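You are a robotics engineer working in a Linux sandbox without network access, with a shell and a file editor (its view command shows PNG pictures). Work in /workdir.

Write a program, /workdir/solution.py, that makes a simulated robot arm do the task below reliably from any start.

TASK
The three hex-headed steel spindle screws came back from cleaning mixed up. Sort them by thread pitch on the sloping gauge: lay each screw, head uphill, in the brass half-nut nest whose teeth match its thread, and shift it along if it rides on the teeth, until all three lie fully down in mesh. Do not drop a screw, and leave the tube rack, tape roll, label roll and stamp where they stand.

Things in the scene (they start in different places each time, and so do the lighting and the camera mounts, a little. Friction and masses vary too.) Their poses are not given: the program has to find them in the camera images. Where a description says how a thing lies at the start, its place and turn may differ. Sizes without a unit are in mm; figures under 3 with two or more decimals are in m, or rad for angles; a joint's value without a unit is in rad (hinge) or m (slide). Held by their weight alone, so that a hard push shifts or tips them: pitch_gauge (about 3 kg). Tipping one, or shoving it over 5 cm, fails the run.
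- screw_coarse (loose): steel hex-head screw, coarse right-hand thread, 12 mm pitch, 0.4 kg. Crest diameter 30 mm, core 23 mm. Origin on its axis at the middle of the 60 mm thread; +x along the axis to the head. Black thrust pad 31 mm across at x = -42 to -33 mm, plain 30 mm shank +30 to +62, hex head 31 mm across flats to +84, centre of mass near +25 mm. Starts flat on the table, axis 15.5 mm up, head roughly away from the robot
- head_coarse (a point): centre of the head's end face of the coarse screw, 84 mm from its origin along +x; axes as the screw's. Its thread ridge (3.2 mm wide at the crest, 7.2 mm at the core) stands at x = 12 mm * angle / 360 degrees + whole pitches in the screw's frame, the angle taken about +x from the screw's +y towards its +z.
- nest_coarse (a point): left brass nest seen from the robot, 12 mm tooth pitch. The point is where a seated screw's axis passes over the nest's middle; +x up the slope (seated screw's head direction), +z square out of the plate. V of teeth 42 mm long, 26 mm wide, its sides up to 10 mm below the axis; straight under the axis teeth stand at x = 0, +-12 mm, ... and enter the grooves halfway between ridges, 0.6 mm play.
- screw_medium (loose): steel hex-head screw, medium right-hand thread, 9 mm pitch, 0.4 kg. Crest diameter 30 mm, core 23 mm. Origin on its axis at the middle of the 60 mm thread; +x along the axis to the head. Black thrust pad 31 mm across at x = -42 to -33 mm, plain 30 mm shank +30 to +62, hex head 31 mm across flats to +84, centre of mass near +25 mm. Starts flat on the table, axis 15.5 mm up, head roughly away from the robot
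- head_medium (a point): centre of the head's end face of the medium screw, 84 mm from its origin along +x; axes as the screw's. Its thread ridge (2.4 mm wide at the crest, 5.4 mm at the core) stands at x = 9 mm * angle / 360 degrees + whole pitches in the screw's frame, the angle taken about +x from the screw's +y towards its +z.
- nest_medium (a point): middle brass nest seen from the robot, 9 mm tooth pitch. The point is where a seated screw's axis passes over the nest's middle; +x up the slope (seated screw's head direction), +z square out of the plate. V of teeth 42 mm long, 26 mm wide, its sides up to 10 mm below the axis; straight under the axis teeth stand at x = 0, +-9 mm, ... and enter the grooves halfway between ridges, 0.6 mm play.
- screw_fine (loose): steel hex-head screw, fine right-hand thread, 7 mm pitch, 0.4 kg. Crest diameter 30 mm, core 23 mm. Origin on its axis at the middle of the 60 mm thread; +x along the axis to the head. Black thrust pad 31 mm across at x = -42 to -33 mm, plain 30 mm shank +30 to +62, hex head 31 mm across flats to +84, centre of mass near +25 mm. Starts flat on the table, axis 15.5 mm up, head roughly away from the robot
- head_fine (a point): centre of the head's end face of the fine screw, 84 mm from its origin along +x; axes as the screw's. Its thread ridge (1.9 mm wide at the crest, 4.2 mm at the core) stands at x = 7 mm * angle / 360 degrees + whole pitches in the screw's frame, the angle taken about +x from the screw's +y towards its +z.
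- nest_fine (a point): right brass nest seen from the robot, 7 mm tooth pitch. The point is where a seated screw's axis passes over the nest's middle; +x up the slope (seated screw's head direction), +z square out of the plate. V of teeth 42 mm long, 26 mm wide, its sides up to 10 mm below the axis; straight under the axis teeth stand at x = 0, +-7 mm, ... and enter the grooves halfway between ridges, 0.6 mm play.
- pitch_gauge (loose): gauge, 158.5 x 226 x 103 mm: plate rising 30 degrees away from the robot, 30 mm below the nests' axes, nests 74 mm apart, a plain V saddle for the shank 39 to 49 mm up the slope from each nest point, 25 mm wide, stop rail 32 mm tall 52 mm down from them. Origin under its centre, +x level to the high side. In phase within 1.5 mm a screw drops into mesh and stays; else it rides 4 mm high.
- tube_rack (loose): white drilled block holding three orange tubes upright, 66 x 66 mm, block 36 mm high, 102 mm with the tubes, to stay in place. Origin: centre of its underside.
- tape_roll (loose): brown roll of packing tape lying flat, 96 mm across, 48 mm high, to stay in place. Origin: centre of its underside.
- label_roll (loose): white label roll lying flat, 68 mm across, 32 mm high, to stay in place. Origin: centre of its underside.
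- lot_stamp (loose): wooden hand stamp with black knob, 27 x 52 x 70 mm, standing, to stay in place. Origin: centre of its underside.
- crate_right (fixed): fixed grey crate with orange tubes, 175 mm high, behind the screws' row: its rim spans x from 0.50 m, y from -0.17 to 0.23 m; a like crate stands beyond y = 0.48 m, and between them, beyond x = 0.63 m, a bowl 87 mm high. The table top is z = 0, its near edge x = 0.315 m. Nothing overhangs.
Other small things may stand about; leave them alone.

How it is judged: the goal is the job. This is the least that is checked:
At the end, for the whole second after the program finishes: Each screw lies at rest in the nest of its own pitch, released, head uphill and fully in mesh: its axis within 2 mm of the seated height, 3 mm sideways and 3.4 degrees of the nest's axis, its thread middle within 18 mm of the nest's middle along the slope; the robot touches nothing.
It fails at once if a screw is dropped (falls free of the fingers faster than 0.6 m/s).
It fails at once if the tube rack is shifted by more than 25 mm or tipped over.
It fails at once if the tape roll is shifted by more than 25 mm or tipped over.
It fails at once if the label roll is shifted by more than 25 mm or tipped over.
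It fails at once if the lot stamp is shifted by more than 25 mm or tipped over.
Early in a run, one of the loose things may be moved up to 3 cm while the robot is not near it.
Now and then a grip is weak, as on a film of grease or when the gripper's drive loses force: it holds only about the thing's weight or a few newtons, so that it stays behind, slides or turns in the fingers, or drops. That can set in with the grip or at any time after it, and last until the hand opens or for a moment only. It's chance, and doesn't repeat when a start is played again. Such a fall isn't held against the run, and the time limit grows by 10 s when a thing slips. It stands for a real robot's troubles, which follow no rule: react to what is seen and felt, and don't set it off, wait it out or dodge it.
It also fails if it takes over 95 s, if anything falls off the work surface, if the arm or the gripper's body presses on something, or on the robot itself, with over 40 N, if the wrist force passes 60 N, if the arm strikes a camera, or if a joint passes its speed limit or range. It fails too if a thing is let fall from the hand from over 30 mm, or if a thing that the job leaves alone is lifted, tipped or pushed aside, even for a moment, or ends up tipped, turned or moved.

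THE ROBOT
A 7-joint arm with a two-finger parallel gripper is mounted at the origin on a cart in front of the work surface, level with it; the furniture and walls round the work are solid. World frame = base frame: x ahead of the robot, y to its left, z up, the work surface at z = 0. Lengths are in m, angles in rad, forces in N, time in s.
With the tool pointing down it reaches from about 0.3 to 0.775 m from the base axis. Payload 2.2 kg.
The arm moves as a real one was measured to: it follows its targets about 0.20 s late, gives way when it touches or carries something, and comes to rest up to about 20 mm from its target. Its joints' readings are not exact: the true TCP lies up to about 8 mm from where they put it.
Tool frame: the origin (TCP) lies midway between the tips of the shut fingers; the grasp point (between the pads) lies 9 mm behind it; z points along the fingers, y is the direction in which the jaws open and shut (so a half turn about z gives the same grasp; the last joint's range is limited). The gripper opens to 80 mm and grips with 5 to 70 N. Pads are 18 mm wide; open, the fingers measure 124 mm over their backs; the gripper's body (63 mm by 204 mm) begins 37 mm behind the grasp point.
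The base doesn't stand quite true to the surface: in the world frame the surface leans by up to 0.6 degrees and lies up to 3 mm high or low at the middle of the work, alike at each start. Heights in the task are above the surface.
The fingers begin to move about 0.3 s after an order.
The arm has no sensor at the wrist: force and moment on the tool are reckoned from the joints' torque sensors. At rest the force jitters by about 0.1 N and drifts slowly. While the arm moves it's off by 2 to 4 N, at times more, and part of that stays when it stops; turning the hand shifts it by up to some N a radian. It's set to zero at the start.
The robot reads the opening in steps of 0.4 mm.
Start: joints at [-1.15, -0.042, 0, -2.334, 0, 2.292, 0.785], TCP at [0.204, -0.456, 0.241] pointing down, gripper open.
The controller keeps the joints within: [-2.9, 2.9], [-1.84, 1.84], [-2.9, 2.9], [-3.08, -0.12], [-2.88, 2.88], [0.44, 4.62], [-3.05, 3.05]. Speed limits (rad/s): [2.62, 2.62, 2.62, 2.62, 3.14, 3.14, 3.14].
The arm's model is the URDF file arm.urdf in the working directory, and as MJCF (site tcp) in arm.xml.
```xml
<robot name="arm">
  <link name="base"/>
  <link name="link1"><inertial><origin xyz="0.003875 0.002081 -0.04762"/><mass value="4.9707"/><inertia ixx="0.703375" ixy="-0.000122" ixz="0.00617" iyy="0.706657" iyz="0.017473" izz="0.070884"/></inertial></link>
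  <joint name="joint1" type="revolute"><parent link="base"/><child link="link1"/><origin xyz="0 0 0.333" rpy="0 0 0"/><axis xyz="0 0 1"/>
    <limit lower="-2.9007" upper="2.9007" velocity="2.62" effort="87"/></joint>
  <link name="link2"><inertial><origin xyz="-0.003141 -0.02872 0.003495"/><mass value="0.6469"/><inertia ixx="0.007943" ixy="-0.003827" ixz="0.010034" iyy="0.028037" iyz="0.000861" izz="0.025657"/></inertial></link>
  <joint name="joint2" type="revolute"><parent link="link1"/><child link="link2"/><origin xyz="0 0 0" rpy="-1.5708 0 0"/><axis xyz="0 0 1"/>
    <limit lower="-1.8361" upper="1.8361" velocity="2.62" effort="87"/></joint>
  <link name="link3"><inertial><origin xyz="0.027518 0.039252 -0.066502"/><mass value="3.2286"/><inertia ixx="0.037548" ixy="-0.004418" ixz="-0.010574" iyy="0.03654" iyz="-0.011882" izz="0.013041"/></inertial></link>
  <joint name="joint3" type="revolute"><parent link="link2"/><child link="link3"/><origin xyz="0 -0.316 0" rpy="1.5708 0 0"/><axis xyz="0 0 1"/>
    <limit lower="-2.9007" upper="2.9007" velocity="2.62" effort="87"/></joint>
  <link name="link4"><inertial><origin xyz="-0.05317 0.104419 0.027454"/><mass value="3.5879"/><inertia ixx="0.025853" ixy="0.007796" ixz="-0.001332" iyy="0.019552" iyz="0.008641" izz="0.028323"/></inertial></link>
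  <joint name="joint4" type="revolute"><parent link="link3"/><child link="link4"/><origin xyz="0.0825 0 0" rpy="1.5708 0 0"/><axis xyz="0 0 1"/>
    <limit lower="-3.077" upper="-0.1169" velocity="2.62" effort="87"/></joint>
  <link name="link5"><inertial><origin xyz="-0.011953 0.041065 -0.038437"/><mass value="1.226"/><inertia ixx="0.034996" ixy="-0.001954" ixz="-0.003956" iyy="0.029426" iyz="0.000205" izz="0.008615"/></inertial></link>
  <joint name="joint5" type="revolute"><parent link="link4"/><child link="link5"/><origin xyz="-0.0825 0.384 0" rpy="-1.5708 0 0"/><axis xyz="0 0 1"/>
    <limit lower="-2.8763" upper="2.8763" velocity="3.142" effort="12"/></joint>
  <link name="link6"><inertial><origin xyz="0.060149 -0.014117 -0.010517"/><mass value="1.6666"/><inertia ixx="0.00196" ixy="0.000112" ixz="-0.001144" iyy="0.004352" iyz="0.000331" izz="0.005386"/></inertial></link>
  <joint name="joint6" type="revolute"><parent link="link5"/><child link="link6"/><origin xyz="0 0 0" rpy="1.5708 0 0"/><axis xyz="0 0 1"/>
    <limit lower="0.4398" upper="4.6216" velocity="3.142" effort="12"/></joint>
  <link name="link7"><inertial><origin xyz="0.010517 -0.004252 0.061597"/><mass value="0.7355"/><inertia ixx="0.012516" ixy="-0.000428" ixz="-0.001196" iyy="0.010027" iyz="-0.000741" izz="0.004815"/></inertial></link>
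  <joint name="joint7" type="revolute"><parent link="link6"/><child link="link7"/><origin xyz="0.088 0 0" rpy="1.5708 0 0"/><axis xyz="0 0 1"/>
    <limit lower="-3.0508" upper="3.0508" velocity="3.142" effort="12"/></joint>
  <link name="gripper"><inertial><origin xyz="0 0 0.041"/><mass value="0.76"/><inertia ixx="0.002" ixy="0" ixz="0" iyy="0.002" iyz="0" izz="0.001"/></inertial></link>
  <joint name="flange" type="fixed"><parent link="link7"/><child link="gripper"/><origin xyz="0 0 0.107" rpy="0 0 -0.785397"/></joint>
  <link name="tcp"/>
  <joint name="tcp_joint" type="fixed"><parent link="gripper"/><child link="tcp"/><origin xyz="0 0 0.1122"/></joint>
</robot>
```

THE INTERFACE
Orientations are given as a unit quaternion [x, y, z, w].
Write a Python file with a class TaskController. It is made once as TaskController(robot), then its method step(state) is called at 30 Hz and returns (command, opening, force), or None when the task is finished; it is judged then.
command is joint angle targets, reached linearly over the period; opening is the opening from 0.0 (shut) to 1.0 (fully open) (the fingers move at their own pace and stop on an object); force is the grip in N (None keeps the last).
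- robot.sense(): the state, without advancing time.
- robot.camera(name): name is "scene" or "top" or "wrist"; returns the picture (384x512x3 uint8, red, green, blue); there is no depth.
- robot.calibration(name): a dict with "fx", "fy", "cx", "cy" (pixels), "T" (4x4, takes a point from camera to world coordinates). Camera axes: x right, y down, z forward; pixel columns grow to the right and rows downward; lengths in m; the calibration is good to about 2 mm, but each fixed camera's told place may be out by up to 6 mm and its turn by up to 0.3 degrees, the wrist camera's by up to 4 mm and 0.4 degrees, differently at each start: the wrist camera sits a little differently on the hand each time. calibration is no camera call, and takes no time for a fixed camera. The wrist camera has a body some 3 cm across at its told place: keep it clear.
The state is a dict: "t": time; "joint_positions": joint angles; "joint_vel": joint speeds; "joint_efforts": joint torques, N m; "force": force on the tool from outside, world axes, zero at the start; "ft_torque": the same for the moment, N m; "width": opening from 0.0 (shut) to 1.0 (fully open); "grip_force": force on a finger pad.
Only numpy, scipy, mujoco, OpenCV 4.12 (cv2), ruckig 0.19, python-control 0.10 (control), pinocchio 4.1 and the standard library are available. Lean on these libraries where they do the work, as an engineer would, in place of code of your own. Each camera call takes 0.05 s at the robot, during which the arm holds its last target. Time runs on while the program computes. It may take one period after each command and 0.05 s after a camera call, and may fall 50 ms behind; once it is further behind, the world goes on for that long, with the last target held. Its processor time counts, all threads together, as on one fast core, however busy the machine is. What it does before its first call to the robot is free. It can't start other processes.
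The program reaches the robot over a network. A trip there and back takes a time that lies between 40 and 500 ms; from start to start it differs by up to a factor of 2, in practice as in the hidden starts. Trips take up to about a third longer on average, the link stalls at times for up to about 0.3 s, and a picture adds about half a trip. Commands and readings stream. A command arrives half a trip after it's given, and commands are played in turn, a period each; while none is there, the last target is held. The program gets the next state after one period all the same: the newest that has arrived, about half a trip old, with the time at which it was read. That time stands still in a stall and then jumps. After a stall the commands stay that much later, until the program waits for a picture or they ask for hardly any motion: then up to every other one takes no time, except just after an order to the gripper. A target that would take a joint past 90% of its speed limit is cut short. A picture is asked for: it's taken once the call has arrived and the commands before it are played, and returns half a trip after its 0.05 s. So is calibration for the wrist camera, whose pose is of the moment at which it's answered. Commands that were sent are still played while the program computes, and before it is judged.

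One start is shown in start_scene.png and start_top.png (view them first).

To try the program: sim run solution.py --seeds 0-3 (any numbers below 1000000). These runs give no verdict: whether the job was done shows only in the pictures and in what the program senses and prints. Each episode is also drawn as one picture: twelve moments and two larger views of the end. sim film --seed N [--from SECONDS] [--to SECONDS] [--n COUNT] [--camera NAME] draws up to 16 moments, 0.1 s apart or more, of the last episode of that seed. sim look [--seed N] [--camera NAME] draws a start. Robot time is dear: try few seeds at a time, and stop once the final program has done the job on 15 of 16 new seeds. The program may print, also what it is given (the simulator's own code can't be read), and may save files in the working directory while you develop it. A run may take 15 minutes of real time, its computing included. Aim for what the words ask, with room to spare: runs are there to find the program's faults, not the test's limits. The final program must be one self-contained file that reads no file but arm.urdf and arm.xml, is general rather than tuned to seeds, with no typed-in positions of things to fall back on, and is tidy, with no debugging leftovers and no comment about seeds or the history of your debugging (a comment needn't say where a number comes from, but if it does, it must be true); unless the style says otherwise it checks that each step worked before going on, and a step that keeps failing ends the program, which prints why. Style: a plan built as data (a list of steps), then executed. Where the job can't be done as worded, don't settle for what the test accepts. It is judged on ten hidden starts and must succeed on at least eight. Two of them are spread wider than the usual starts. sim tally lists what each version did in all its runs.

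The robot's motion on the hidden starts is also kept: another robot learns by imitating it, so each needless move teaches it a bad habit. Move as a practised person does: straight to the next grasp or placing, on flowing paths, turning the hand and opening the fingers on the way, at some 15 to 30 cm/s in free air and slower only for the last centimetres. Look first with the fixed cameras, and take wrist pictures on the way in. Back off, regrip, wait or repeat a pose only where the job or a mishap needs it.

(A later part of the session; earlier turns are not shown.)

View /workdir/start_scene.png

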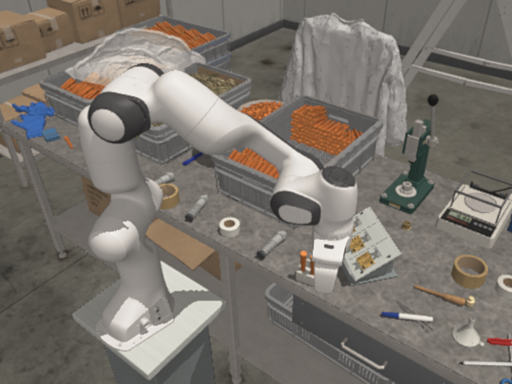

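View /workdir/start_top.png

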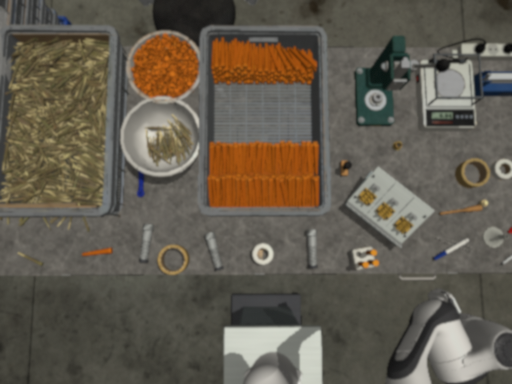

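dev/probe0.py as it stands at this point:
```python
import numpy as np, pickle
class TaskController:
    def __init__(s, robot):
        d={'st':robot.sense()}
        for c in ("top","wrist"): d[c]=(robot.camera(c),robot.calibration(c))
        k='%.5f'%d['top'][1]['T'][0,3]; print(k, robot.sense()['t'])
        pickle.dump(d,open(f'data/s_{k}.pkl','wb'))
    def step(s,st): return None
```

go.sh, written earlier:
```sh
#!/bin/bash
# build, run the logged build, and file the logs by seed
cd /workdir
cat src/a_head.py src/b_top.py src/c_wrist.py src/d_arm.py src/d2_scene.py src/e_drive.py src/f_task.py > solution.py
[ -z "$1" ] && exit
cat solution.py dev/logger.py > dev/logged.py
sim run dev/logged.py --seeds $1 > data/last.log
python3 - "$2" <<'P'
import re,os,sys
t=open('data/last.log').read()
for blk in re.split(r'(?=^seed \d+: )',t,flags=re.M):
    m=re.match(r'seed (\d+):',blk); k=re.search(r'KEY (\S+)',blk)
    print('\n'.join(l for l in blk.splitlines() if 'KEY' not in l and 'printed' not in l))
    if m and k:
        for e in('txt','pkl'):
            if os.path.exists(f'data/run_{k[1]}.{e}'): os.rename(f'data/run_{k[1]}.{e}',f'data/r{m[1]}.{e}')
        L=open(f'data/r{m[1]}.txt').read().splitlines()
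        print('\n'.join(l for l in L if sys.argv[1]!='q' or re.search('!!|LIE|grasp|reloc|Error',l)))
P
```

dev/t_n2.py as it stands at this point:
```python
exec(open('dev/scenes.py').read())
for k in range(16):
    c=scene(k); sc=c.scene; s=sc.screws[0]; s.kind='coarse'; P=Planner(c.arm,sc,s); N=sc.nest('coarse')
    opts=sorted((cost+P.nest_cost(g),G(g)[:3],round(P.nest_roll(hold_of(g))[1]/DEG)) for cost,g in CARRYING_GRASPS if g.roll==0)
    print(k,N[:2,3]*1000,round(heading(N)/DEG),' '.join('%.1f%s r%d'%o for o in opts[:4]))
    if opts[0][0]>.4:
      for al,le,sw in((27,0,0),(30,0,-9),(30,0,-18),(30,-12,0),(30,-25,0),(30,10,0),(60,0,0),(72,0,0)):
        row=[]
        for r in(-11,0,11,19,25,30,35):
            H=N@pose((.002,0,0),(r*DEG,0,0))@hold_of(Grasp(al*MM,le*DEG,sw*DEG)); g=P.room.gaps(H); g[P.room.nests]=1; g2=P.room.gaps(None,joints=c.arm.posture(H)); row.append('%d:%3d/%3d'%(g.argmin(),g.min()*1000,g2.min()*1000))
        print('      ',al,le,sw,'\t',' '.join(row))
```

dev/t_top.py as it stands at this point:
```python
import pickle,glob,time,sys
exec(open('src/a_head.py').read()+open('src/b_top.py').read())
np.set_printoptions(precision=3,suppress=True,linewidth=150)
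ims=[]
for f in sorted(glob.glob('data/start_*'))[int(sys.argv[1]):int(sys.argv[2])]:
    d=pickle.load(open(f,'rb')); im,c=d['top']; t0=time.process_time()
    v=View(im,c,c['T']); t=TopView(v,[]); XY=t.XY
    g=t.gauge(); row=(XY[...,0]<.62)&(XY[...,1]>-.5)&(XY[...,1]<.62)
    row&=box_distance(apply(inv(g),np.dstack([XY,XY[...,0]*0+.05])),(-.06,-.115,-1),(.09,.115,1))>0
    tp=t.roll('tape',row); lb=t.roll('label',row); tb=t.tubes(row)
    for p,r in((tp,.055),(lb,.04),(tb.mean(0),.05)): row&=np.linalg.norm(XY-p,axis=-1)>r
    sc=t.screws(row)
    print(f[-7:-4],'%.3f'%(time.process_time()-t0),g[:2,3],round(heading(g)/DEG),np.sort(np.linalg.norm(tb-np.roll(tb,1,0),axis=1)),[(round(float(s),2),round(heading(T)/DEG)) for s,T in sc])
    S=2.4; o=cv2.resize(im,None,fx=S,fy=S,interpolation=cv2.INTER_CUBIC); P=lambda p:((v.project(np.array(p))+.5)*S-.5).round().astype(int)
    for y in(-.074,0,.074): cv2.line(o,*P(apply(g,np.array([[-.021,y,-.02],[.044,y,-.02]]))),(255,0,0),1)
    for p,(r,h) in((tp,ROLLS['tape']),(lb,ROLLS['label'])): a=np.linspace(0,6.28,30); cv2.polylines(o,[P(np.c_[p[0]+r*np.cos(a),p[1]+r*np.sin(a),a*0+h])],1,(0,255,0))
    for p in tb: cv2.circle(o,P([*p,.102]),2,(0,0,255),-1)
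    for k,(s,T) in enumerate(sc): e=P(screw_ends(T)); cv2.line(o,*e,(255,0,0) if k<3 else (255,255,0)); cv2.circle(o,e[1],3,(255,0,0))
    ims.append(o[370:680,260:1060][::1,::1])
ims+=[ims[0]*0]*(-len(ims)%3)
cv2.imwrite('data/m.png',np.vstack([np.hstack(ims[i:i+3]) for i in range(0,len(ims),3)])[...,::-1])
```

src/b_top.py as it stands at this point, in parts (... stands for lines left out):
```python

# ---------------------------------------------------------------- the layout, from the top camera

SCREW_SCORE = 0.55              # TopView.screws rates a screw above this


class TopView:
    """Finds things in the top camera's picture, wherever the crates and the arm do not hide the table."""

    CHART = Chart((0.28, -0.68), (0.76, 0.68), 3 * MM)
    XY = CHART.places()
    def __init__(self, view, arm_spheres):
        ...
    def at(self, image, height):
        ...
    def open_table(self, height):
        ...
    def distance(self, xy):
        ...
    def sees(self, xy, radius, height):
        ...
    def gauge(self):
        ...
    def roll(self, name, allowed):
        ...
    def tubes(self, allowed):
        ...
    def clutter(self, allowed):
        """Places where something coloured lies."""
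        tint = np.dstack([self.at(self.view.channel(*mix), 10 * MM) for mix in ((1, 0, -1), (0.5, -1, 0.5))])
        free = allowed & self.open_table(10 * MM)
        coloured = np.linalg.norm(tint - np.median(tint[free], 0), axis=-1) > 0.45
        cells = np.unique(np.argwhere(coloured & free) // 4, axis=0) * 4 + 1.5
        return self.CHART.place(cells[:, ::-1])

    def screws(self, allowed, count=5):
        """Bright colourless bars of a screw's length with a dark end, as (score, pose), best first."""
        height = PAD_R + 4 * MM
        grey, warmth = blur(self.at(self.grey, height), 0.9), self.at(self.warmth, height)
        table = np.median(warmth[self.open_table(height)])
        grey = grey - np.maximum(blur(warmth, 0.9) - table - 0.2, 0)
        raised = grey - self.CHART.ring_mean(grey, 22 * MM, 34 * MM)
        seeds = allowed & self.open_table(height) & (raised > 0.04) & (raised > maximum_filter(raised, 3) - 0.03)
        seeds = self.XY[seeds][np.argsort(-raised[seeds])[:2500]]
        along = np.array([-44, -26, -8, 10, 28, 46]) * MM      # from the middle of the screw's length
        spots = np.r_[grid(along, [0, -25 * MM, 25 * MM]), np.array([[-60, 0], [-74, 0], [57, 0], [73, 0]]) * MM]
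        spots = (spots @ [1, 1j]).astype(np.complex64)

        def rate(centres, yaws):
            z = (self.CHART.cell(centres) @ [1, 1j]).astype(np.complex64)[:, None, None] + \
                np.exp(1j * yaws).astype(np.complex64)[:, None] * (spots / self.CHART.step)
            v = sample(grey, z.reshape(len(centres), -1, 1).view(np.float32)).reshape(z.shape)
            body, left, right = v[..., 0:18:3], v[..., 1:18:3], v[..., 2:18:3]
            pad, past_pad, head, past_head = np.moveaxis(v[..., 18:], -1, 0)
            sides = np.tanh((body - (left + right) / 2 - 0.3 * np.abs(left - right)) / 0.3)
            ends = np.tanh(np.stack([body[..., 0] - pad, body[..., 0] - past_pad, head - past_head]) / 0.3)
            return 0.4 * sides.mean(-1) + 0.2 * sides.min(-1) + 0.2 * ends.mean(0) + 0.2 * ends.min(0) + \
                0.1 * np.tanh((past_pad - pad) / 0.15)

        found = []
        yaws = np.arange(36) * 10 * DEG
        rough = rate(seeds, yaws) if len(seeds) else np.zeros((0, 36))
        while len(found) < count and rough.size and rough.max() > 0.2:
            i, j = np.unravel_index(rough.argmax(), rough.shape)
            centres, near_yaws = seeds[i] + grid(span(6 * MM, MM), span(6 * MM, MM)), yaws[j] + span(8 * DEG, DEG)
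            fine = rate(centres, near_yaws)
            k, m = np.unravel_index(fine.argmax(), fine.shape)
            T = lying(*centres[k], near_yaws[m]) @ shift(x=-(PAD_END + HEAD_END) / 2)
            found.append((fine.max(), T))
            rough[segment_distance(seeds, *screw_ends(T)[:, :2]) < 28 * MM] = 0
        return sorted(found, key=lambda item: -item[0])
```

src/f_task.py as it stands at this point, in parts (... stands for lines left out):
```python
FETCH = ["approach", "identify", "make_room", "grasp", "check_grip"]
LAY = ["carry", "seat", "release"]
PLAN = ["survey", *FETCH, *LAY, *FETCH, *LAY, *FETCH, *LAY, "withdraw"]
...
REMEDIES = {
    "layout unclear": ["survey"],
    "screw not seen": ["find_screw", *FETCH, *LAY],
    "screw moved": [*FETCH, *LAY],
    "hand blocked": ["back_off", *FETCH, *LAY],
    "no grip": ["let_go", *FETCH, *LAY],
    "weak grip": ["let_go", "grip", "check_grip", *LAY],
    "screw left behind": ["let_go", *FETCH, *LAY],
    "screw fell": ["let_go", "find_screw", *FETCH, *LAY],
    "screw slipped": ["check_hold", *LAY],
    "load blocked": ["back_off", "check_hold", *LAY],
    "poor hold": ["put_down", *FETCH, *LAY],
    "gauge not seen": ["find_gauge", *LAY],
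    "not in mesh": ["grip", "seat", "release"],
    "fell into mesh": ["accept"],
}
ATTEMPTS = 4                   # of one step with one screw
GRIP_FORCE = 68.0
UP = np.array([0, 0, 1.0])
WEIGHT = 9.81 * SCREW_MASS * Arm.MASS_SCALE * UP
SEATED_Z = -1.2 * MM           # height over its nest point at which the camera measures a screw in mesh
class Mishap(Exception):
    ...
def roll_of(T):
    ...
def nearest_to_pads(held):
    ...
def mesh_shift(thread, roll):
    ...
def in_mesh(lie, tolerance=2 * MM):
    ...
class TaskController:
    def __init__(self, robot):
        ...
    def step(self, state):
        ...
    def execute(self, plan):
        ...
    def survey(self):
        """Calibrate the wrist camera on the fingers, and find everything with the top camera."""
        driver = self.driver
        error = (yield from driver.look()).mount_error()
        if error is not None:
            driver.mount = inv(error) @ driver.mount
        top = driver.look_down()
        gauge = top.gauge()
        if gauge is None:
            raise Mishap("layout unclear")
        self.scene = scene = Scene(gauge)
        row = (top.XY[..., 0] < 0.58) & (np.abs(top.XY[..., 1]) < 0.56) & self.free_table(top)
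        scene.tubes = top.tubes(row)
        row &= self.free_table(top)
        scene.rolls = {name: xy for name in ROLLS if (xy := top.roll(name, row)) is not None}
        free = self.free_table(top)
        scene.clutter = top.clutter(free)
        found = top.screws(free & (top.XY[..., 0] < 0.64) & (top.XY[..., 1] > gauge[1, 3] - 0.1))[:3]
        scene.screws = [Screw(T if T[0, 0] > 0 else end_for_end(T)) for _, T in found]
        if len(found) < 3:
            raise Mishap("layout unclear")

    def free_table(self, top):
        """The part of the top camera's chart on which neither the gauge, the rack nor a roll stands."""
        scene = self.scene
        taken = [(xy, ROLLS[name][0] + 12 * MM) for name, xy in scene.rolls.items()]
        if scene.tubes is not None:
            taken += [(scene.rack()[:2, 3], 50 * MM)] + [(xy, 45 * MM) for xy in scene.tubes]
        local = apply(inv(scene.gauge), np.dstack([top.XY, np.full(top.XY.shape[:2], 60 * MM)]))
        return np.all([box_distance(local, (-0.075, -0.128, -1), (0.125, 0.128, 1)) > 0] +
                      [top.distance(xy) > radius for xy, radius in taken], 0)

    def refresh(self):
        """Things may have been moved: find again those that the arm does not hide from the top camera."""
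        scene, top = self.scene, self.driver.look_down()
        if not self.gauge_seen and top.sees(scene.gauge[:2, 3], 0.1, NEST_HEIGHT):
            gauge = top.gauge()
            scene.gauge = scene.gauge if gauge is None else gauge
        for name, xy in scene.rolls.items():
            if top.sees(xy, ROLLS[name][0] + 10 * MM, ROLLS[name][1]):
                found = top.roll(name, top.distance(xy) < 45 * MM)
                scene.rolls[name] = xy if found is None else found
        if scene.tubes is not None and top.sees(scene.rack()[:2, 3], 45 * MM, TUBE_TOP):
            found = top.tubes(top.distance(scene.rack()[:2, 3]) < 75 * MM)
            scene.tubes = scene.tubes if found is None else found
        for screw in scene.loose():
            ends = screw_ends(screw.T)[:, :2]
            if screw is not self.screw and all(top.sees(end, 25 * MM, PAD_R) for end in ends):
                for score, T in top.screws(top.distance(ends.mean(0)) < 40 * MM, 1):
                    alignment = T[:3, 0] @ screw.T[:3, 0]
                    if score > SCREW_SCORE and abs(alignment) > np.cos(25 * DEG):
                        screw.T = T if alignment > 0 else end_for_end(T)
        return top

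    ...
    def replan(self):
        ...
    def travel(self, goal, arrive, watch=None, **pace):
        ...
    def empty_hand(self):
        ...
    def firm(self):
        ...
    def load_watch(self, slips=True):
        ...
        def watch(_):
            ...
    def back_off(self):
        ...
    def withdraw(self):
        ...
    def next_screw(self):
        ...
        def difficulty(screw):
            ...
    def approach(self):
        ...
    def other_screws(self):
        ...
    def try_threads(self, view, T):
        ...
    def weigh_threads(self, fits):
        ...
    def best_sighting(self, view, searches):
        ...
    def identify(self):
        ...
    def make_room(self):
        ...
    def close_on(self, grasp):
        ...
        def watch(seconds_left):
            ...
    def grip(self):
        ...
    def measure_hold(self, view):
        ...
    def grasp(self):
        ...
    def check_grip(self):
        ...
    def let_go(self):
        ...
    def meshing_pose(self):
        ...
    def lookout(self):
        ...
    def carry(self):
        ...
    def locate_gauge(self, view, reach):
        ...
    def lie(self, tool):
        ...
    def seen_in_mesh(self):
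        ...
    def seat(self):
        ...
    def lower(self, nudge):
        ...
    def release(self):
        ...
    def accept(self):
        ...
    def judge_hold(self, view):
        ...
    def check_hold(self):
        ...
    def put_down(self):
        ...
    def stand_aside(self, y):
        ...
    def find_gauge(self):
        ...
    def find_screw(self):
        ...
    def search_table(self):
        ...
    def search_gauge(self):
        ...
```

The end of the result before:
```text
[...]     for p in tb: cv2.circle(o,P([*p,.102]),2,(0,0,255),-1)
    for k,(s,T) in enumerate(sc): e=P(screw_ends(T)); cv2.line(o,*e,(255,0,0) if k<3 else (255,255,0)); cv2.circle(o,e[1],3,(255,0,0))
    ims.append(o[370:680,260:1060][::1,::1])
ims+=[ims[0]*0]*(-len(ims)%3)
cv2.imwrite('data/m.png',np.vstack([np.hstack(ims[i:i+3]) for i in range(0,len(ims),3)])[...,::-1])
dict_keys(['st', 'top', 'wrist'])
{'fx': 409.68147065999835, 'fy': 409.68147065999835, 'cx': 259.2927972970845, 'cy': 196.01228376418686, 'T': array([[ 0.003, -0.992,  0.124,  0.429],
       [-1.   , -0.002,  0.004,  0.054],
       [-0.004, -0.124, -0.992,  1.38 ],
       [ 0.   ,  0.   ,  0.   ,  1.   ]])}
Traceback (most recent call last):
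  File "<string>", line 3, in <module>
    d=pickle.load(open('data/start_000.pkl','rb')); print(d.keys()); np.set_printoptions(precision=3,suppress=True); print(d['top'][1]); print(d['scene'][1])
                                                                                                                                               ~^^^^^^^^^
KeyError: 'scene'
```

```bash
cd /workdir && sim run dev/probe0.py --seeds 16-47 > data/p0b.log; python3 - <<'E'
import re,os
t=open('data/p0b.log').read()
for blk in re.split(r'(?=^seed \d+: )',t,flags=re.M):
    m=re.match(r'seed (\d+):',blk); k=re.search(r'(\d\.\d{5}) ',blk)
    if m and k and os.path.exists(f'data/s_{k[1]}.pkl'): os.rename(f'data/s_{k[1]}.pkl','data/start_%03d.pkl'%int(m[1]))
E
ls data/start_* | wc -l; cat > dev/t_top.py <<'E'
import sys,time
exec(open('dev/scenes.py').read())
_s=TopView.screws; LAST=[]
def scr(s,a,*k): r=_s(s,a,*k); LAST[:]=[s,r]; return r
TopView.screws=scr; ims=[]
ks=[int(a) for a in sys.argv[1].split(',')] if ',' in sys.argv[1] else range(int(sys.argv[1]),int(sys.argv[2]))
for k in ks:
    t0=time.process_time(); c=scene(k); sc=c.scene; t,L=LAST; v=t.view; im=(np.exp(v.log)-8).round().astype(np.uint8)
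    print(k,'%.2f'%(time.process_time()-t0),sc.nest('coarse')[:2,3]*1000,round(heading(sc.gauge)/DEG),list(sc.rolls),sc.tubes is not None,len(sc.clutter),' '.join('%.2f(%d,%d,%d)'%(s,*T[:2,3]*1000,heading(T)/DEG) for s,T in L))
    S=2.4; o=cv2.resize(im,None,fx=S,fy=S,interpolation=cv2.INTER_CUBIC); P=lambda p:((v.project(np.array(p))+.5)*S-.5).round().astype(int)
    cs,_=cv2.findContours(cv2.resize(t.hidden,None,fx=S,fy=S).round().astype(np.uint8),cv2.RETR_LIST,cv2.CHAIN_APPROX_NONE)
    for cc in cs: o[cc[::3,0,1],cc[::3,0,0]]=(0,255,255)
    for y in(-.074,0,.074): cv2.line(o,*P(apply(sc.gauge,np.array([[-.021,y,-.02],[.044,y,-.02]]))),(255,0,0),1)
    for n,p in sc.rolls.items(): r,h=ROLLS[n]; a=np.linspace(0,6.28,30); cv2.polylines(o,[P(np.c_[p[0]+r*np.cos(a),p[1]+r*np.sin(a),a*0+h])],1,(0,255,0))
    for p in ([] if sc.tubes is None else sc.tubes): cv2.circle(o,P([*p,.102]),2,(0,0,255),-1)
    for p in sc.clutter: cv2.circle(o,P([*p,.01]),1,(255,0,255),-1)
    for s in sc.screws: e=P(screw_ends(s.T)); cv2.line(o,*e,(255,0,0)); cv2.circle(o,e[1],3,(255,0,0))
    o=o[400:670,260:1060].copy(); cv2.putText(o,str(k),(5,260),0,.8,(255,255,0),2); ims.append(o)
n=3 if len(ims)>12 else 2; ims+=[ims[0]*0]*(-len(ims)%n)
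cv2.imwrite('data/m.png',np.vstack([np.hstack(ims[i:i+n]) for i in range(0,len(ims),n)])[...,::-1])
E
OMP_NUM_THREADS=1 python3 dev/t_top.py 0 16;  OMP_NUM_THREADS=1 python3 dev/t_top.py 16 48
```

```text
48
0 0.14 [ 572. -292.] -40 ['tape', 'label'] True 93 0.90(412,460,2) 0.90(459,-183,-39) 0.89(402,131,4) 0.46(348,235,-105) 0.42(392,405,-68)
1 0.13 [ 516. -297.] -13 ['tape', 'label'] True 100 0.76(391,-174,-4) 0.72(390,202,24) 0.72(539,271,0) 0.47(633,485,-109) 0.47(403,-242,64)
2 0.14 [ 553. -288.] -37 ['tape', 'label'] True 91 0.94(392,174,-15) 0.92(429,-167,-26) 0.91(453,256,16) 0.45(353,74,108) 0.44(355,248,-3)
3 0.12 [ 520. -296.] -23 ['tape', 'label'] True 86 0.88(405,-154,-40) 0.85(405,198,29) 0.84(394,454,41) 0.41(413,573,-60) 0.34(334,176,76)
4 0.13 [ 575. -274.] -38 ['tape', 'label'] True 92 0.83(384,444,0) 0.77(399,-162,-27) 0.69(382,189,-16) 0.48(334,386,102) 0.46(336,244,-100)
5 0.12 [ 565. -258.] -32 ['tape', 'label'] True 69 0.87(399,137,-10) 0.84(505,279,0) 0.78(402,-111,10) 0.50(430,-270,21) 0.49(488,542,176)
6 0.12 [ 552. -287.] -29 ['tape', 'label'] True 74 0.92(387,181,9) 0.87(438,-113,-153) 0.84(513,378,0) 0.49(384,-301,-132) 0.47(338,226,-101)
7 0.12 [ 564. -254.] -34 ['tape', 'label'] True 78 0.80(438,210,173) 0.75(406,-50,7) 0.71(527,331,14) 0.42(343,-261,-103) 0.40(354,-207,110)
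8 0.13 [ 522. -251.] -18 ['tape', 'label'] True 77 0.95(384,-139,-30) 0.93(400,111,0) 0.91(483,421,9) 0.52(607,481,-132) 0.51(489,540,179)
9 0.13 [ 557. -285.] -18 ['tape', 'label'] True 85 0.93(436,446,37) 0.89(399,193,-5) 0.84(396,-28,11) 0.55(493,-6,39) 0.50(348,248,-105)
10 0.12 [ 580. -290.] -36 ['tape', 'label'] True 93 0.82(379,-125,5) 0.82(452,245,36) 0.73(484,387,29) 0.50(358,-147,-108) 0.37(371,-17,-59)
11 0.13 [ 536. -280.] -39 ['tape', 'label'] True 99 1.02(392,-148,-28) 0.97(420,452,-10) 0.94(369,229,10) 0.48(646,-244,-143) 0.44(374,390,64)
12 0.12 [ 543. -248.] -35 ['tape', 'label'] True 88 0.93(536,349,-14) 0.92(487,268,5) 0.91(377,-83,-15) 0.48(490,548,175) 0.34(632,491,-162)
13 0.12 [ 575. -256.] -33 ['tape', 'label'] True 79 0.94(509,378,-14) 0.90(435,198,-144) 0.85(378,-145,-6) 0.42(345,-346,55) 0.35(346,243,-90)
14 0.14 [ 545. -278.] -15 ['tape', 'label'] True 99 0.95(416,-207,135) 0.87(437,142,-166) 0.81(487,347,-20) 0.54(426,-238,-109) 0.51(328,-56,79)
15 0.12 [ 571. -258.] -39 ['tape', 'label'] True 64 0.90(407,145,-38) 0.87(458,420,18) 0.83(428,-92,-167) 0.51(642,-220,144) 0.39(355,-364,-131)
16 0.14 [ 550. -285.] -30 ['tape', 'label'] True 85 0.90(525,297,-9) 0.88(397,-102,4) 0.85(419,173,45) 0.48(357,-316,-117) 0.43(634,473,-109)
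17 0.12 [ 560. -291.] -30 ['tape', 'label'] True 66 0.86(481,297,-3) 0.82(365,-102,-18) 0.78(439,52,140) 0.44(439,-316,-30) 0.40(633,480,-109)
18 0.12 [ 557. -259.] -38 ['tape', 'label'] True 93 0.85(402,-76,9) 0.83(380,198,-16) 0.82(524,317,32) 0.47(360,-316,-85) 0.41(490,550,174)
19 0.12 [ 561. -247.] -38 ['tape', 'label'] True 91 0.87(395,453,14) 0.84(383,-159,-36) 0.81(391,179,-19) 0.45(352,-314,-93) 0.42(353,-167,-108)
20 0.12 [ 531. -287.] -25 ['tape', 'label'] True 54 1.00(580,295,-147) 0.91(394,-76,-30) 0.90(392,178,11) 0.69(553,-192,-8) 0.66(465,256,112)
21 0.12 [ 579. -268.] -38 ['tape', 'label'] True 91 0.77(409,-161,-3) 0.75(403,103,-14) 0.59(450,-280,33) 0.57(611,275,166) 0.47(642,-228,122)
22 0.12 [ 529. -294.] -22 ['tape', 'label'] True 89 0.95(423,247,32) 0.93(404,448,-5) 0.84(375,-110,-8) 0.60(350,251,-9) 0.46(345,229,-105)
23 0.12 [ 568. -274.] -37 ['tape', 'label'] True 93 0.99(411,-187,3) 0.95(451,137,-171) 0.89(494,343,-13) 0.54(346,70,107) 0.49(616,-185,-69)
24 0.13 [ 530. -271.] -25 ['tape', 'label'] True 95 0.94(431,455,-19) 0.88(400,144,-9) 0.83(383,-207,3) 0.47(419,-308,63) 0.45(335,249,-88)
25 0.13 [ 528. -304.] -29 ['tape', 'label'] True 80 0.89(443,45,-170) 0.83(366,-89,16) 0.81(461,332,6) 0.49(336,235,-91) 0.49(526,280,-46)
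26 0.14 [ 528. -285.] -20 ['tape', 'label'] True 81 0.87(427,-149,-41) 0.81(441,356,11) 0.71(394,72,5) 0.57(377,-324,-68) 0.33(632,417,-177)
27 0.14 [ 565. -289.] -31 ['tape', 'label'] True 92 0.91(492,419,-16) 0.87(409,-6,-19) 0.82(380,212,-18) 0.46(621,-241,121) 0.44(493,-15,47)
28 0.14 [ 580. -250.] -39 ['tape', 'label'] True 87 0.98(395,-197,27) 0.98(396,164,10) 0.91(466,351,-6) 0.47(435,-292,51) 0.44(337,-329,-99)
29 0.14 [ 530. -273.] -32 ['tape', 'label'] True 95 0.94(394,-65,0) 0.91(523,281,-4) 0.90(375,139,7) 0.44(350,-305,-106) 0.39(338,240,-91)
30 0.14 [ 522. -281.] -23 ['tape', 'label'] True 94 0.99(474,355,-19) 0.97(400,90,5) 0.95(392,-148,18) 0.47(408,-57,-66) 0.45(591,367,-150)
31 0.14 [ 571. -297.] -27 ['tape', 'label'] True 80 1.00(454,-176,-24) 0.96(422,81,42) 0.90(491,386,-11) 0.49(358,376,6) 0.48(622,469,150)
32 0.14 [ 534. -262.] -31 ['tape', 'label'] True 89 0.81(409,81,0) 0.73(394,-144,-19) 0.69(427,474,5) 0.48(340,249,-96) 0.41(329,-389,70)
33 0.13 [ 550. -273.] -33 ['tape', 'label'] True 97 0.83(429,-115,-178) 0.80(402,187,-24) 0.72(421,295,6) 0.50(637,480,-171) 0.50(334,-221,91)
34 0.12 [ 509. -261.] -21 ['tape', 'label'] True 54 0.88(474,245,11) 0.83(438,416,11) 0.81(371,-173,29) 0.44(615,-201,179) 0.40(335,-335,-93)
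35 0.12 [ 517. -279.] -13 ['tape', 'label'] True 74 0.85(412,409,16) 0.80(440,100,152) 0.65(407,-81,-34) 0.49(340,229,-105) 0.46(478,100,35)
36 0.11 [ 527. -284.] -28 ['tape', 'label'] True 58 0.91(607,305,170) 0.89(380,-130,2) 0.80(401,176,20) 0.47(484,539,180) 0.45(334,234,-86)
37 0.12 [ 551. -264.] -20 ['tape', 'label'] True 81 0.86(385,165,0) 0.77(488,364,25) 0.65(453,-202,160) 0.49(351,230,-108) 0.47(325,-415,44)
38 0.13 [ 542. -285.] -22 ['tape', 'label'] True 64 0.86(490,257,5) 0.79(408,-155,-35) 0.76(405,124,9) 0.52(354,76,110) 0.46(343,242,-97)
39 0.12 [ 554. -277.] -31 ['tape', 'label'] True 85 0.95(402,73,-41) 0.92(545,296,-14) 0.90(412,-213,-2) 0.46(488,542,177) 0.41(343,237,-90)
40 0.12 [ 564. -273.] -38 ['tape', 'label'] True 80 0.89(396,118,11) 0.84(563,382,154) 0.79(384,-100,9) 0.57(628,396,-167) 0.42(338,224,-104)
41 0.12 [ 548. -259.] -16 ['tape', 'label'] True 63 0.92(391,-108,21) 0.92(511,285,0) 0.88(403,44,20) 0.42(481,548,175) 0.39(334,237,-95)
42 0.11 [ 550. -283.] -20 ['tape', 'label'] True 64 0.85(387,186,35) 0.84(519,338,25) 0.78(426,-145,-35) 0.45(341,242,-101) 0.40(518,311,-64)
43 0.13 [ 538. -299.] -16 ['tape', 'label'] True 74 0.82(438,233,26) 0.81(520,349,9) 0.77(455,-169,144) 0.51(348,-329,53) 0.45(484,547,174)
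44 0.14 [ 512. -288.] -12 ['tape', 'label'] True 90 0.91(462,-145,144) 0.90(406,216,0) 0.89(434,398,-19) 0.47(637,495,-154) 0.45(354,-16,-100)
45 0.14 [ 541. -280.] -17 ['tape', 'label'] True 90 0.87(407,155,-14) 0.86(467,-137,173) 0.84(463,422,-1) 0.53(407,-357,-91) 0.42(611,405,-142)
46 0.12 [ 562. -302.] -22 ['tape', 'label'] True 80 0.85(526,315,0) 0.85(379,-190,8) 0.82(455,145,-161) 0.48(491,535,180) 0.47(347,227,-104)
47 0.14 [ 576. -260.] -37 ['tape', 'label'] True 90 0.97(553,297,-9) 0.95(380,-101,32) 0.93(395,56,-18) 0.45(492,550,-179) 0.37(367,45,-120)
```

View /workdir/data/m.png

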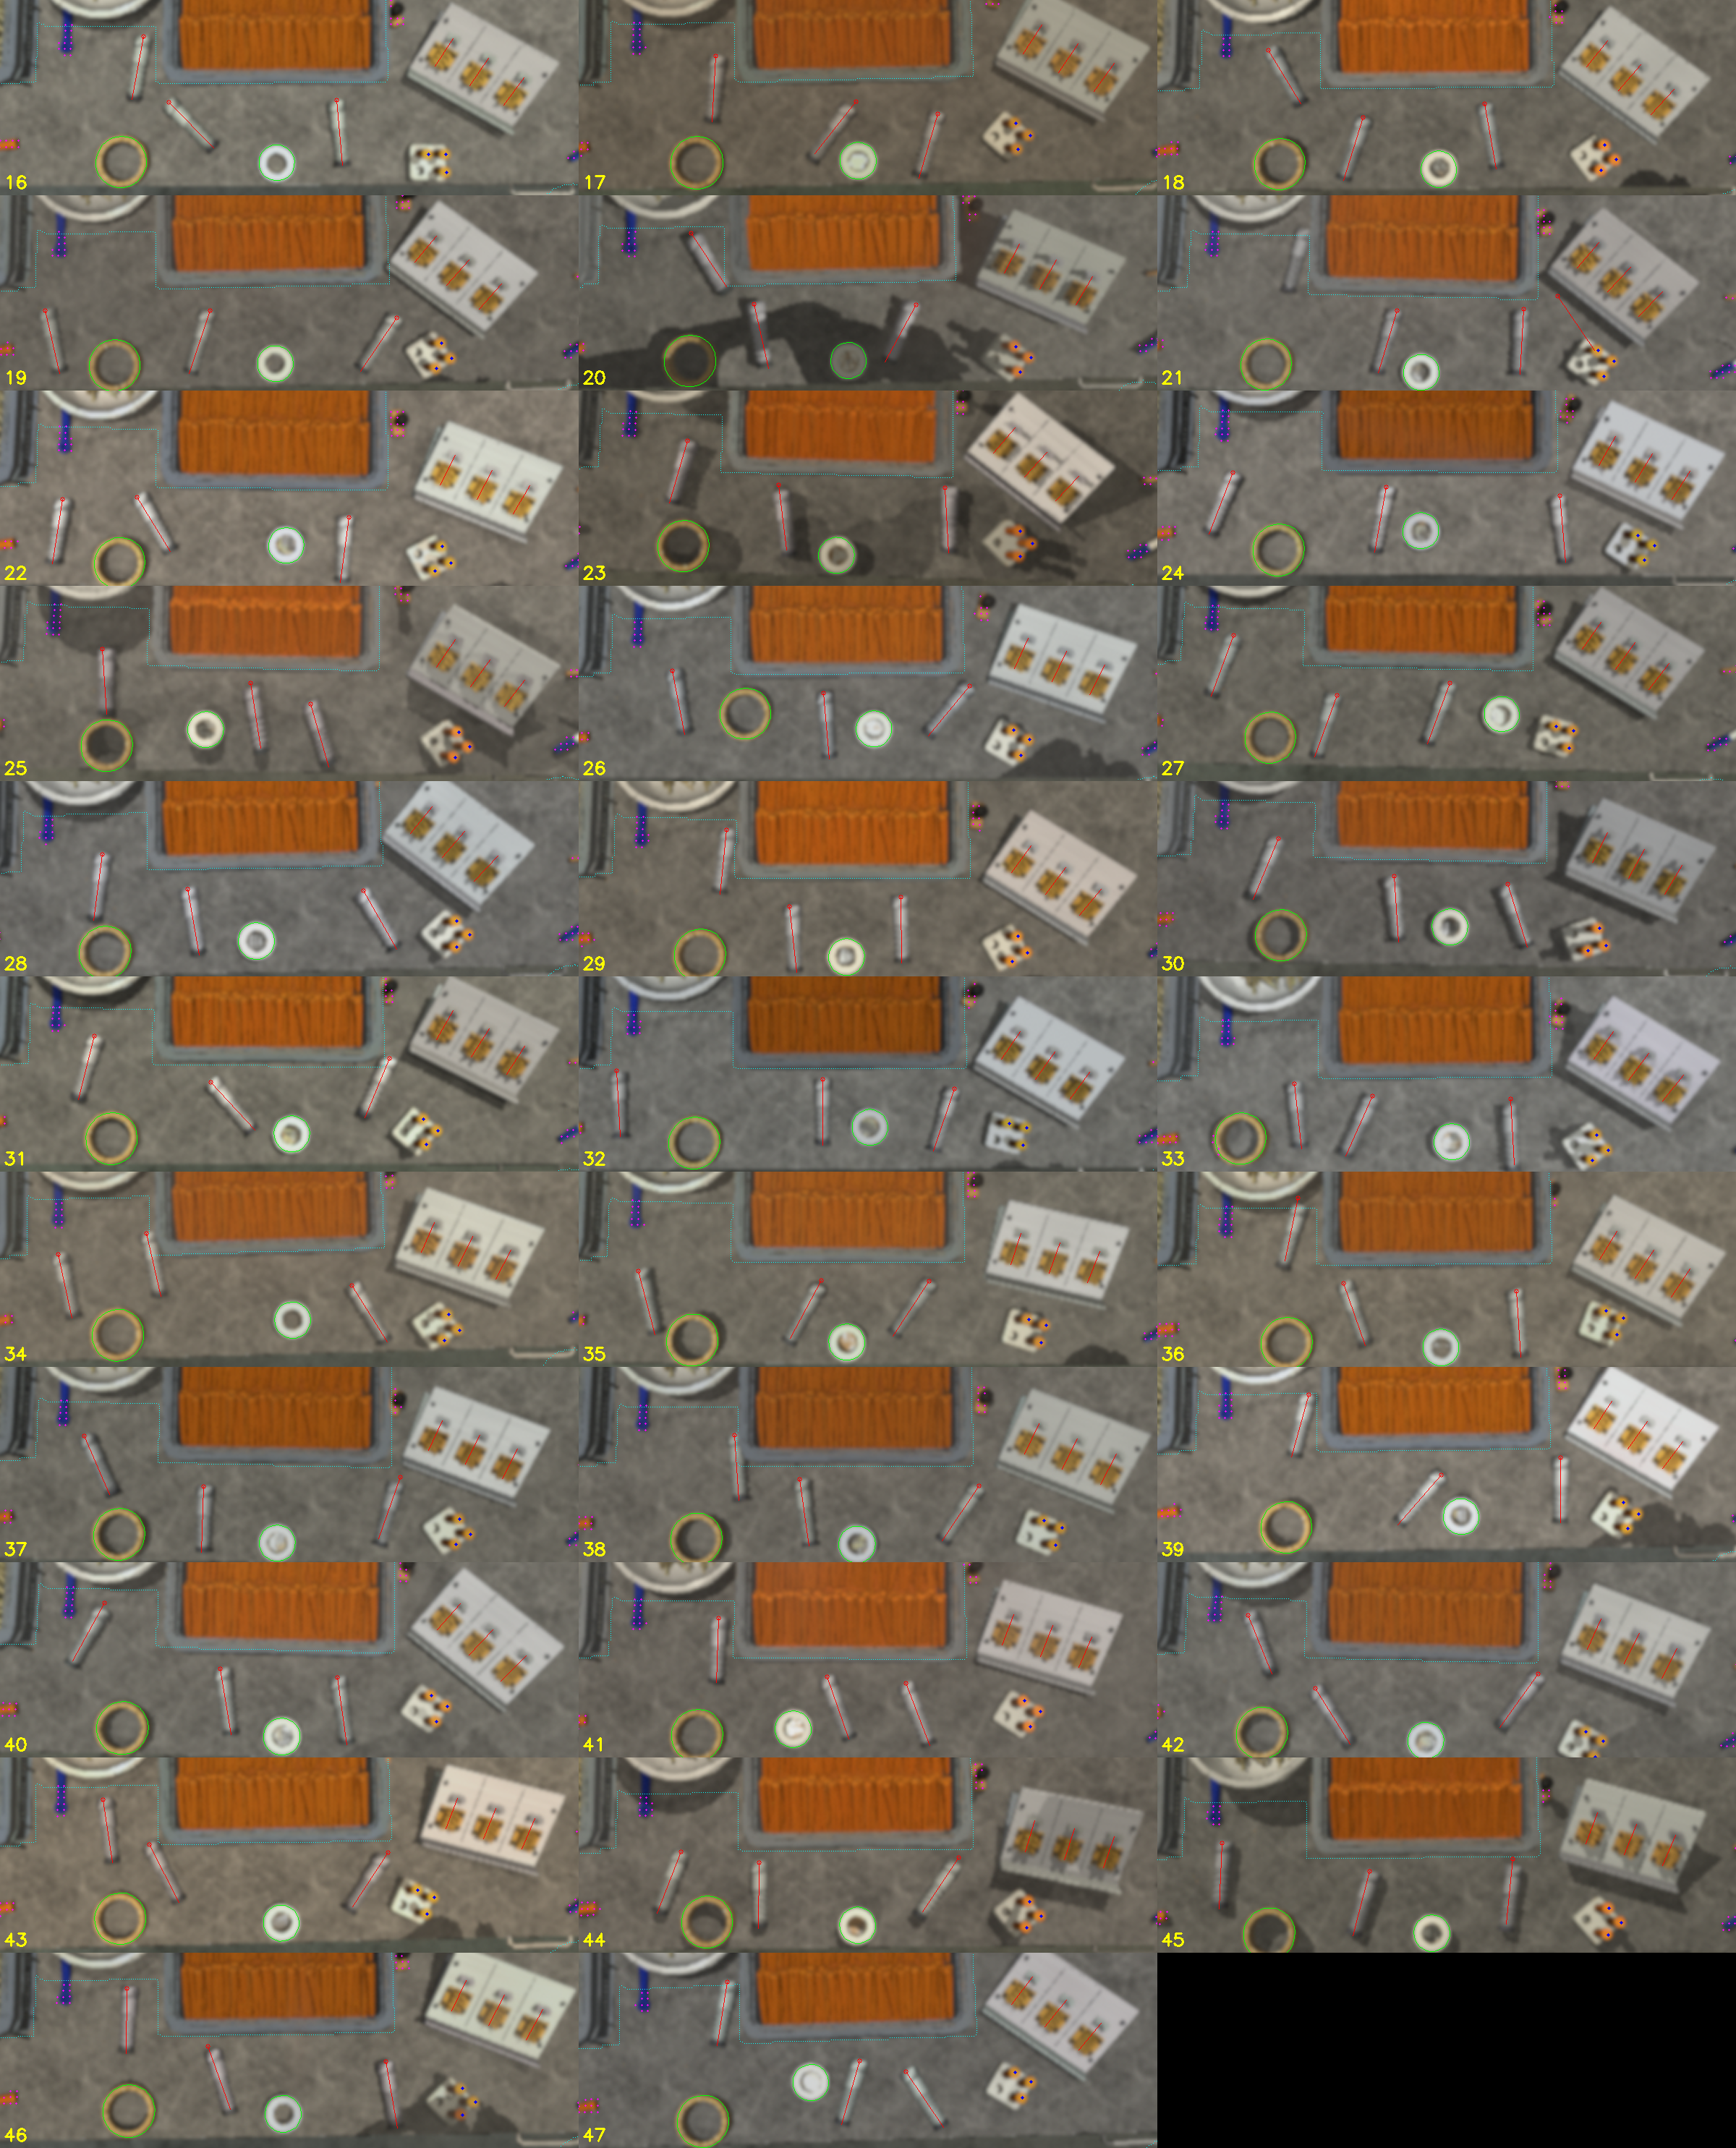

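```bash
cd /workdir && python3 - <<'E'
exec(open('dev/ed.py').read())
e=Ed('b_top.py')
e.between("    def screws(self","",'''    def screws(self, free, count, yaw=0.0, swing=np.pi, near=True):
        """Bright colourless bars of a screw's length with a dark end, as (score, pose), best first. They lie on
        the `free` part of the chart, with their middle in `near` and their heading within `swing` of `yaw`."""
        height = PAD_R + 4 * MM
        grey, warmth = blur(self.at(self.grey, height), 0.8), self.at(self.warmth, height)
        table = np.median(warmth[self.open_table(height)])
        grey = grey - np.maximum(blur(warmth, 0.9) - table - 0.2, 0)
        raised = grey - self.CHART.ring_mean(grey, 22 * MM, 34 * MM)
        seeds = near & free & self.open_table(height) & (raised > 0.02) & (raised > maximum_filter(raised, 3) - 0.03)
        seeds = self.XY[seeds][np.argsort(-raised[seeds])[:2500]]
        chart = cv2.merge([grey, (~free).astype(np.float32)])
        along = np.array([-44, -26, -8, 10, 28, 46]) * MM      # from the middle of the screw's length
        spots = np.r_[grid(along, [0, -22 * MM, 22 * MM]), np.array([[-60, 0], [-74, 0], [57, 0], [73, 0]]) * MM]
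        spots = (spots @ [1, 1j]).astype(np.complex64)

        def rate(centres, yaws):
            z = (self.CHART.cell(centres) @ [1, 1j]).astype(np.complex64)[:, None, None] + \\
                np.exp(1j * yaws).astype(np.complex64)[:, None] * (spots / self.CHART.step)
            values = sample(chart, z.reshape(len(centres), -1, 1).view(np.float32)).reshape(*z.shape, 2)
            v, taken = values[..., 0], values[..., 0:18:3, 1]
            body, left, right = v[..., 0:18:3], v[..., 1:18:3], v[..., 2:18:3]
            pad, past_pad, head, past_head = np.moveaxis(v[..., 18:], -1, 0)
            sides = np.tanh((body - (left + right) / 2 - 0.3 * np.abs(left - right)) / CONTRAST)
            ends = np.tanh(np.stack([body[..., 0] - pad, body[..., 0] - past_pad, head - past_head]) / CONTRAST)
            return 0.4 * sides.mean(-1) + 0.2 * sides.min(-1) + 0.2 * ends.mean(0) + 0.2 * ends.min(0) + \\
                0.1 * np.tanh(2 * (past_pad - pad) / CONTRAST) - 0.8 * taken.mean(-1)

        found = []
        yaws = yaw + span(swing, 10 * DEG)
        rough = rate(seeds, yaws) if len(seeds) else np.zeros(0)
        while len(found) < count and rough.size and rough.max() > 0.15:
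            i, j = np.unravel_index(rough.argmax(), rough.shape)
            centres = seeds[i] + grid(span(7.5 * MM, 1.5 * MM), span(7.5 * MM, 1.5 * MM))
            near_yaws = yaws[j] + span(7 * DEG, DEG)
            fine = rate(centres, near_yaws)
            k, m = np.unravel_index(fine.argmax(), fine.shape)
            T = lying(*centres[k], near_yaws[m]) @ shift(x=-(PAD_END + HEAD_END) / 2)
            found.append((fine.max(), T))
            rough[segment_distance(seeds, *screw_ends(T)[:, :2]) < 28 * MM] = 0
        return sorted(found, key=lambda item: -item[0])
''')
e.rep("SCREW_SCORE = 0.55              # TopView.screws rates a screw above this\n","CONTRAST = 0.22                # a clear step in log brightness\nSCREW_SCORE = 0.6              # TopView.screws rates a clearly seen screw above this\n")
e.save()
e=Ed('f_task.py')
e.between("        found = top.screws(free &","        if len(found) < 3","""        found = top.screws(free, 5, swing=70 * DEG, near=(top.XY[..., 0] < 0.64) & (top.XY[..., 1] > gauge[1, 3]))
        scene.screws = [Screw(T) for _, T in found[:3]]
""")
e.rep('''[box_distance(local, (-0.075, -0.128, -1), (0.125, 0.128, 1)) > 0]''','''[box_distance(local, (-0.066, -0.122, -1), (0.115, 0.122, 1)) > 0]''')
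e.rep('''ROLLS[name][0] + 12 * MM) for name''','''ROLLS[name][0] + 8 * MM) for name''').rep('''taken += [(scene.rack()[:2, 3], 50 * MM)] + [(xy, 45 * MM) for xy in scene.tubes]''','''taken += [(scene.rack()[:2, 3], 44 * MM)] + [(xy, 30 * MM) for xy in scene.tubes]''')
e.between("                for score, T in top.screws(top.distance(ends","        return top",'''                near = top.distance(ends.mean(0)) < 40 * MM
                for score, T in top.screws(self.free_table(top), 1, heading(screw.T), 10 * DEG, near):
                    screw.T = T if score > SCREW_SCORE else screw.T
''')
e.save()
E
dev/go.sh; sed -i 's/def scr(s,a,\*k): r=_s(s,a,\*k)/def scr(s,a,*k,**w): r=_s(s,a,*k,**w)/' dev/t_top.py; OMP_NUM_THREADS=1 python3 dev/t_top.py 0 48 | cut -d' ' -f1,2,9-
```

```text
0 0.12 True 103 1.01(410,458,4) 1.01(458,-183,-39) 1.00(400,131,4) 0.43(349,241,23) 0.41(360,377,12)
1 0.12 True 105 0.90(391,-174,-4) 0.89(391,201,22) 0.84(539,268,2) 0.42(573,499,-31) 0.38(328,209,65)
2 0.12 True 96 1.03(393,174,-13) 1.03(429,-168,-25) 1.02(453,256,16) 0.52(355,248,-3) 0.49(572,495,-32)
3 0.11 True 89 1.00(405,-154,-41) 0.97(405,198,29) 0.97(393,454,42) 0.52(413,572,-60) 0.39(421,571,57)
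4 0.12 True 97 0.97(383,444,0) 0.92(399,-161,-26) 0.85(383,188,-18) 0.51(340,369,35) 0.39(422,582,55)
5 0.12 True 71 1.00(400,137,-11) 0.97(505,279,0) 0.92(401,-112,10) 0.59(587,-193,-37) 0.46(566,489,-32)
6 0.12 True 75 1.03(386,181,10) 0.98(390,-137,27) 0.97(512,378,0) 0.42(592,357,-75) 0.38(334,514,57)
7 0.11 True 80 0.93(388,216,-7) 0.89(407,-51,6) 0.88(526,333,14) 0.41(527,306,-74) 0.40(576,493,-31)
8 0.12 True 80 1.04(384,-139,-27) 1.03(400,111,0) 1.01(481,423,6) 0.53(330,180,76) 0.49(594,-190,-31)
9 0.11 True 87 1.03(435,447,36) 1.01(400,194,-8) 0.96(397,-28,10) 0.60(493,-6,39) 0.45(575,493,-32)
10 0.12 True 96 0.95(379,-124,2) 0.95(451,245,35) 0.88(485,387,31) 0.50(341,-190,65) 0.40(367,-347,-8)
11 0.12 True 101 1.07(392,-147,-28) 1.05(419,452,-11) 1.02(368,227,9) 0.48(333,624,-57) 0.47(559,489,-33)
12 0.12 True 89 1.03(537,349,-13) 1.03(487,268,3) 1.02(378,-82,-12) 0.43(569,496,-31) 0.39(424,581,57)
13 0.11 True 81 1.03(510,378,-16) 1.01(387,168,31) 0.96(379,-145,-6) 0.37(427,580,57) 0.37(340,215,-52)
14 0.12 True 107 1.03(376,-168,-40) 0.99(386,130,11) 0.95(488,347,-20) 0.52(618,-215,37) 0.45(410,-282,70)
15 0.11 True 68 1.01(407,146,-39) 0.99(458,419,20) 0.94(375,-105,16) 0.43(594,-189,-33) 0.38(336,-165,-57)
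16 0.12 True 89 1.02(526,296,-8) 1.00(397,-103,2) 0.98(419,173,45) 0.41(327,175,75) 0.40(481,203,-39)
17 0.11 True 67 0.99(481,297,-3) 0.96(365,-102,-18) 0.88(398,86,-36) 0.41(595,482,-71) 0.39(350,253,18)
18 0.11 True 98 0.98(401,-76,8) 0.97(382,199,-22) 0.96(524,316,32) 0.48(520,290,-70) 0.37(427,585,52)
19 0.11 True 93 1.00(396,453,12) 0.97(382,-159,-35) 0.95(392,179,-18) 0.36(424,583,57) 0.33(335,514,-60)
20 0.11 True 59 1.05(536,268,28) 1.00(391,179,11) 1.00(393,-76,-31) 0.75(553,-192,-7) 0.71(468,174,-73)
21 0.11 True 95 0.92(409,-160,-5) 0.90(403,103,-14) 0.47(588,280,-26) 0.45(510,-234,58) 0.44(349,-207,46)
22 0.11 True 91 1.04(422,247,32) 1.03(403,448,-6) 0.97(374,-108,-9) 0.70(350,255,-11) 0.37(327,-149,-67)
23 0.11 True 101 1.06(412,-187,4) 1.02(398,128,11) 1.00(494,342,-11) 0.58(615,-184,-69) 0.50(449,281,-3)
24 0.11 True 100 1.04(431,455,-20) 1.01(400,144,-10) 0.98(383,-206,6) 0.44(331,-279,70) 0.43(611,291,-44)
25 0.10 True 87 0.97(366,-90,16) 0.95(391,34,16) 0.95(461,333,6) 0.57(529,281,-45) 0.55(608,474,18)
26 0.11 True 82 0.99(427,-148,-41) 0.96(440,356,11) 0.86(394,71,4) 0.50(376,-327,-66) 0.38(421,588,51)
27 0.11 True 93 1.02(492,419,-16) 1.00(410,-6,-18) 0.95(379,211,-16) 0.55(484,-17,32) 0.38(333,143,72)
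28 0.11 True 90 1.06(395,-198,28) 1.06(395,163,10) 1.02(466,351,-6) 0.54(619,475,26) 0.53(557,353,44)
29 0.12 True 99 1.03(394,-65,0) 1.02(524,282,-8) 1.00(374,139,6) 0.47(330,205,-64) 0.41(562,493,-27)
30 0.12 True 96 1.06(473,353,-18) 1.05(400,90,6) 1.04(392,-147,18) 0.42(344,392,-9) 0.42(379,-176,-56)
31 0.12 True 83 1.07(454,-176,-25) 1.05(422,82,44) 1.01(491,386,-11) 0.55(356,377,7) 0.50(496,-276,70)
32 0.13 True 93 0.95(409,81,0) 0.88(393,-146,-16) 0.85(427,473,4) 0.47(431,624,32) 0.47(337,-149,-56)
33 0.12 True 103 0.96(402,188,-25) 0.89(377,-119,5) 0.89(421,295,6) 0.48(334,-190,65) 0.46(381,323,20)
34 0.11 True 56 1.00(474,245,12) 0.97(438,414,12) 0.95(371,-173,31) 0.54(554,-192,-8) 0.36(420,571,57)
35 0.11 True 80 0.98(412,409,16) 0.89(393,125,-25) 0.82(408,-82,-35) 0.52(473,96,22) 0.47(326,177,74)
36 0.12 True 61 1.01(379,-130,3) 0.99(551,315,-10) 0.93(401,176,20) 0.45(330,-161,-54) 0.37(609,470,21)
37 0.12 True 88 0.99(385,163,2) 0.91(488,364,25) 0.76(405,-186,-16) 0.60(334,183,74) 0.50(569,383,-36)
38 0.11 True 69 0.99(490,256,6) 0.93(408,-156,-35) 0.91(404,124,8) 0.57(489,122,-41) 0.42(435,616,29)
39 0.12 True 93 1.04(402,73,-41) 1.03(544,296,-16) 1.01(412,-215,0) 0.39(479,2,-25) 0.39(332,179,72)
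40 0.11 True 82 1.01(395,119,11) 0.97(516,404,-25) 0.94(385,-100,6) 0.59(586,382,22) 0.40(611,479,-45)
41 0.11 True 67 1.02(511,285,0) 1.02(391,-107,22) 0.99(402,44,20) 0.41(328,181,74) 0.37(418,580,57)
42 0.10 True 68 0.98(387,186,35) 0.98(520,337,24) 0.92(427,-146,-39) 0.49(332,191,72) 0.49(518,311,-65)
43 0.11 True 75 0.95(438,233,25) 0.94(520,349,10) 0.89(411,-138,-35) 0.47(344,-192,59) 0.46(330,186,75)
44 0.12 True 94 1.02(432,397,-21) 1.01(406,214,2) 0.99(413,-113,-28) 0.45(345,629,-57) 0.44(586,474,22)
45 0.12 True 96 0.99(408,154,-13) 0.96(463,423,-2) 0.96(409,-128,-10) 0.45(333,165,76) 0.43(418,576,-65)
46 0.11 True 82 0.99(526,315,-2) 0.98(379,-190,8) 0.91(407,128,18) 0.47(335,174,76) 0.45(403,-229,-32)
47 0.13 True 97 1.05(553,298,-12) 1.04(381,-102,33) 1.02(395,56,-18) 0.40(339,-2,62) 0.38(427,584,57)
```

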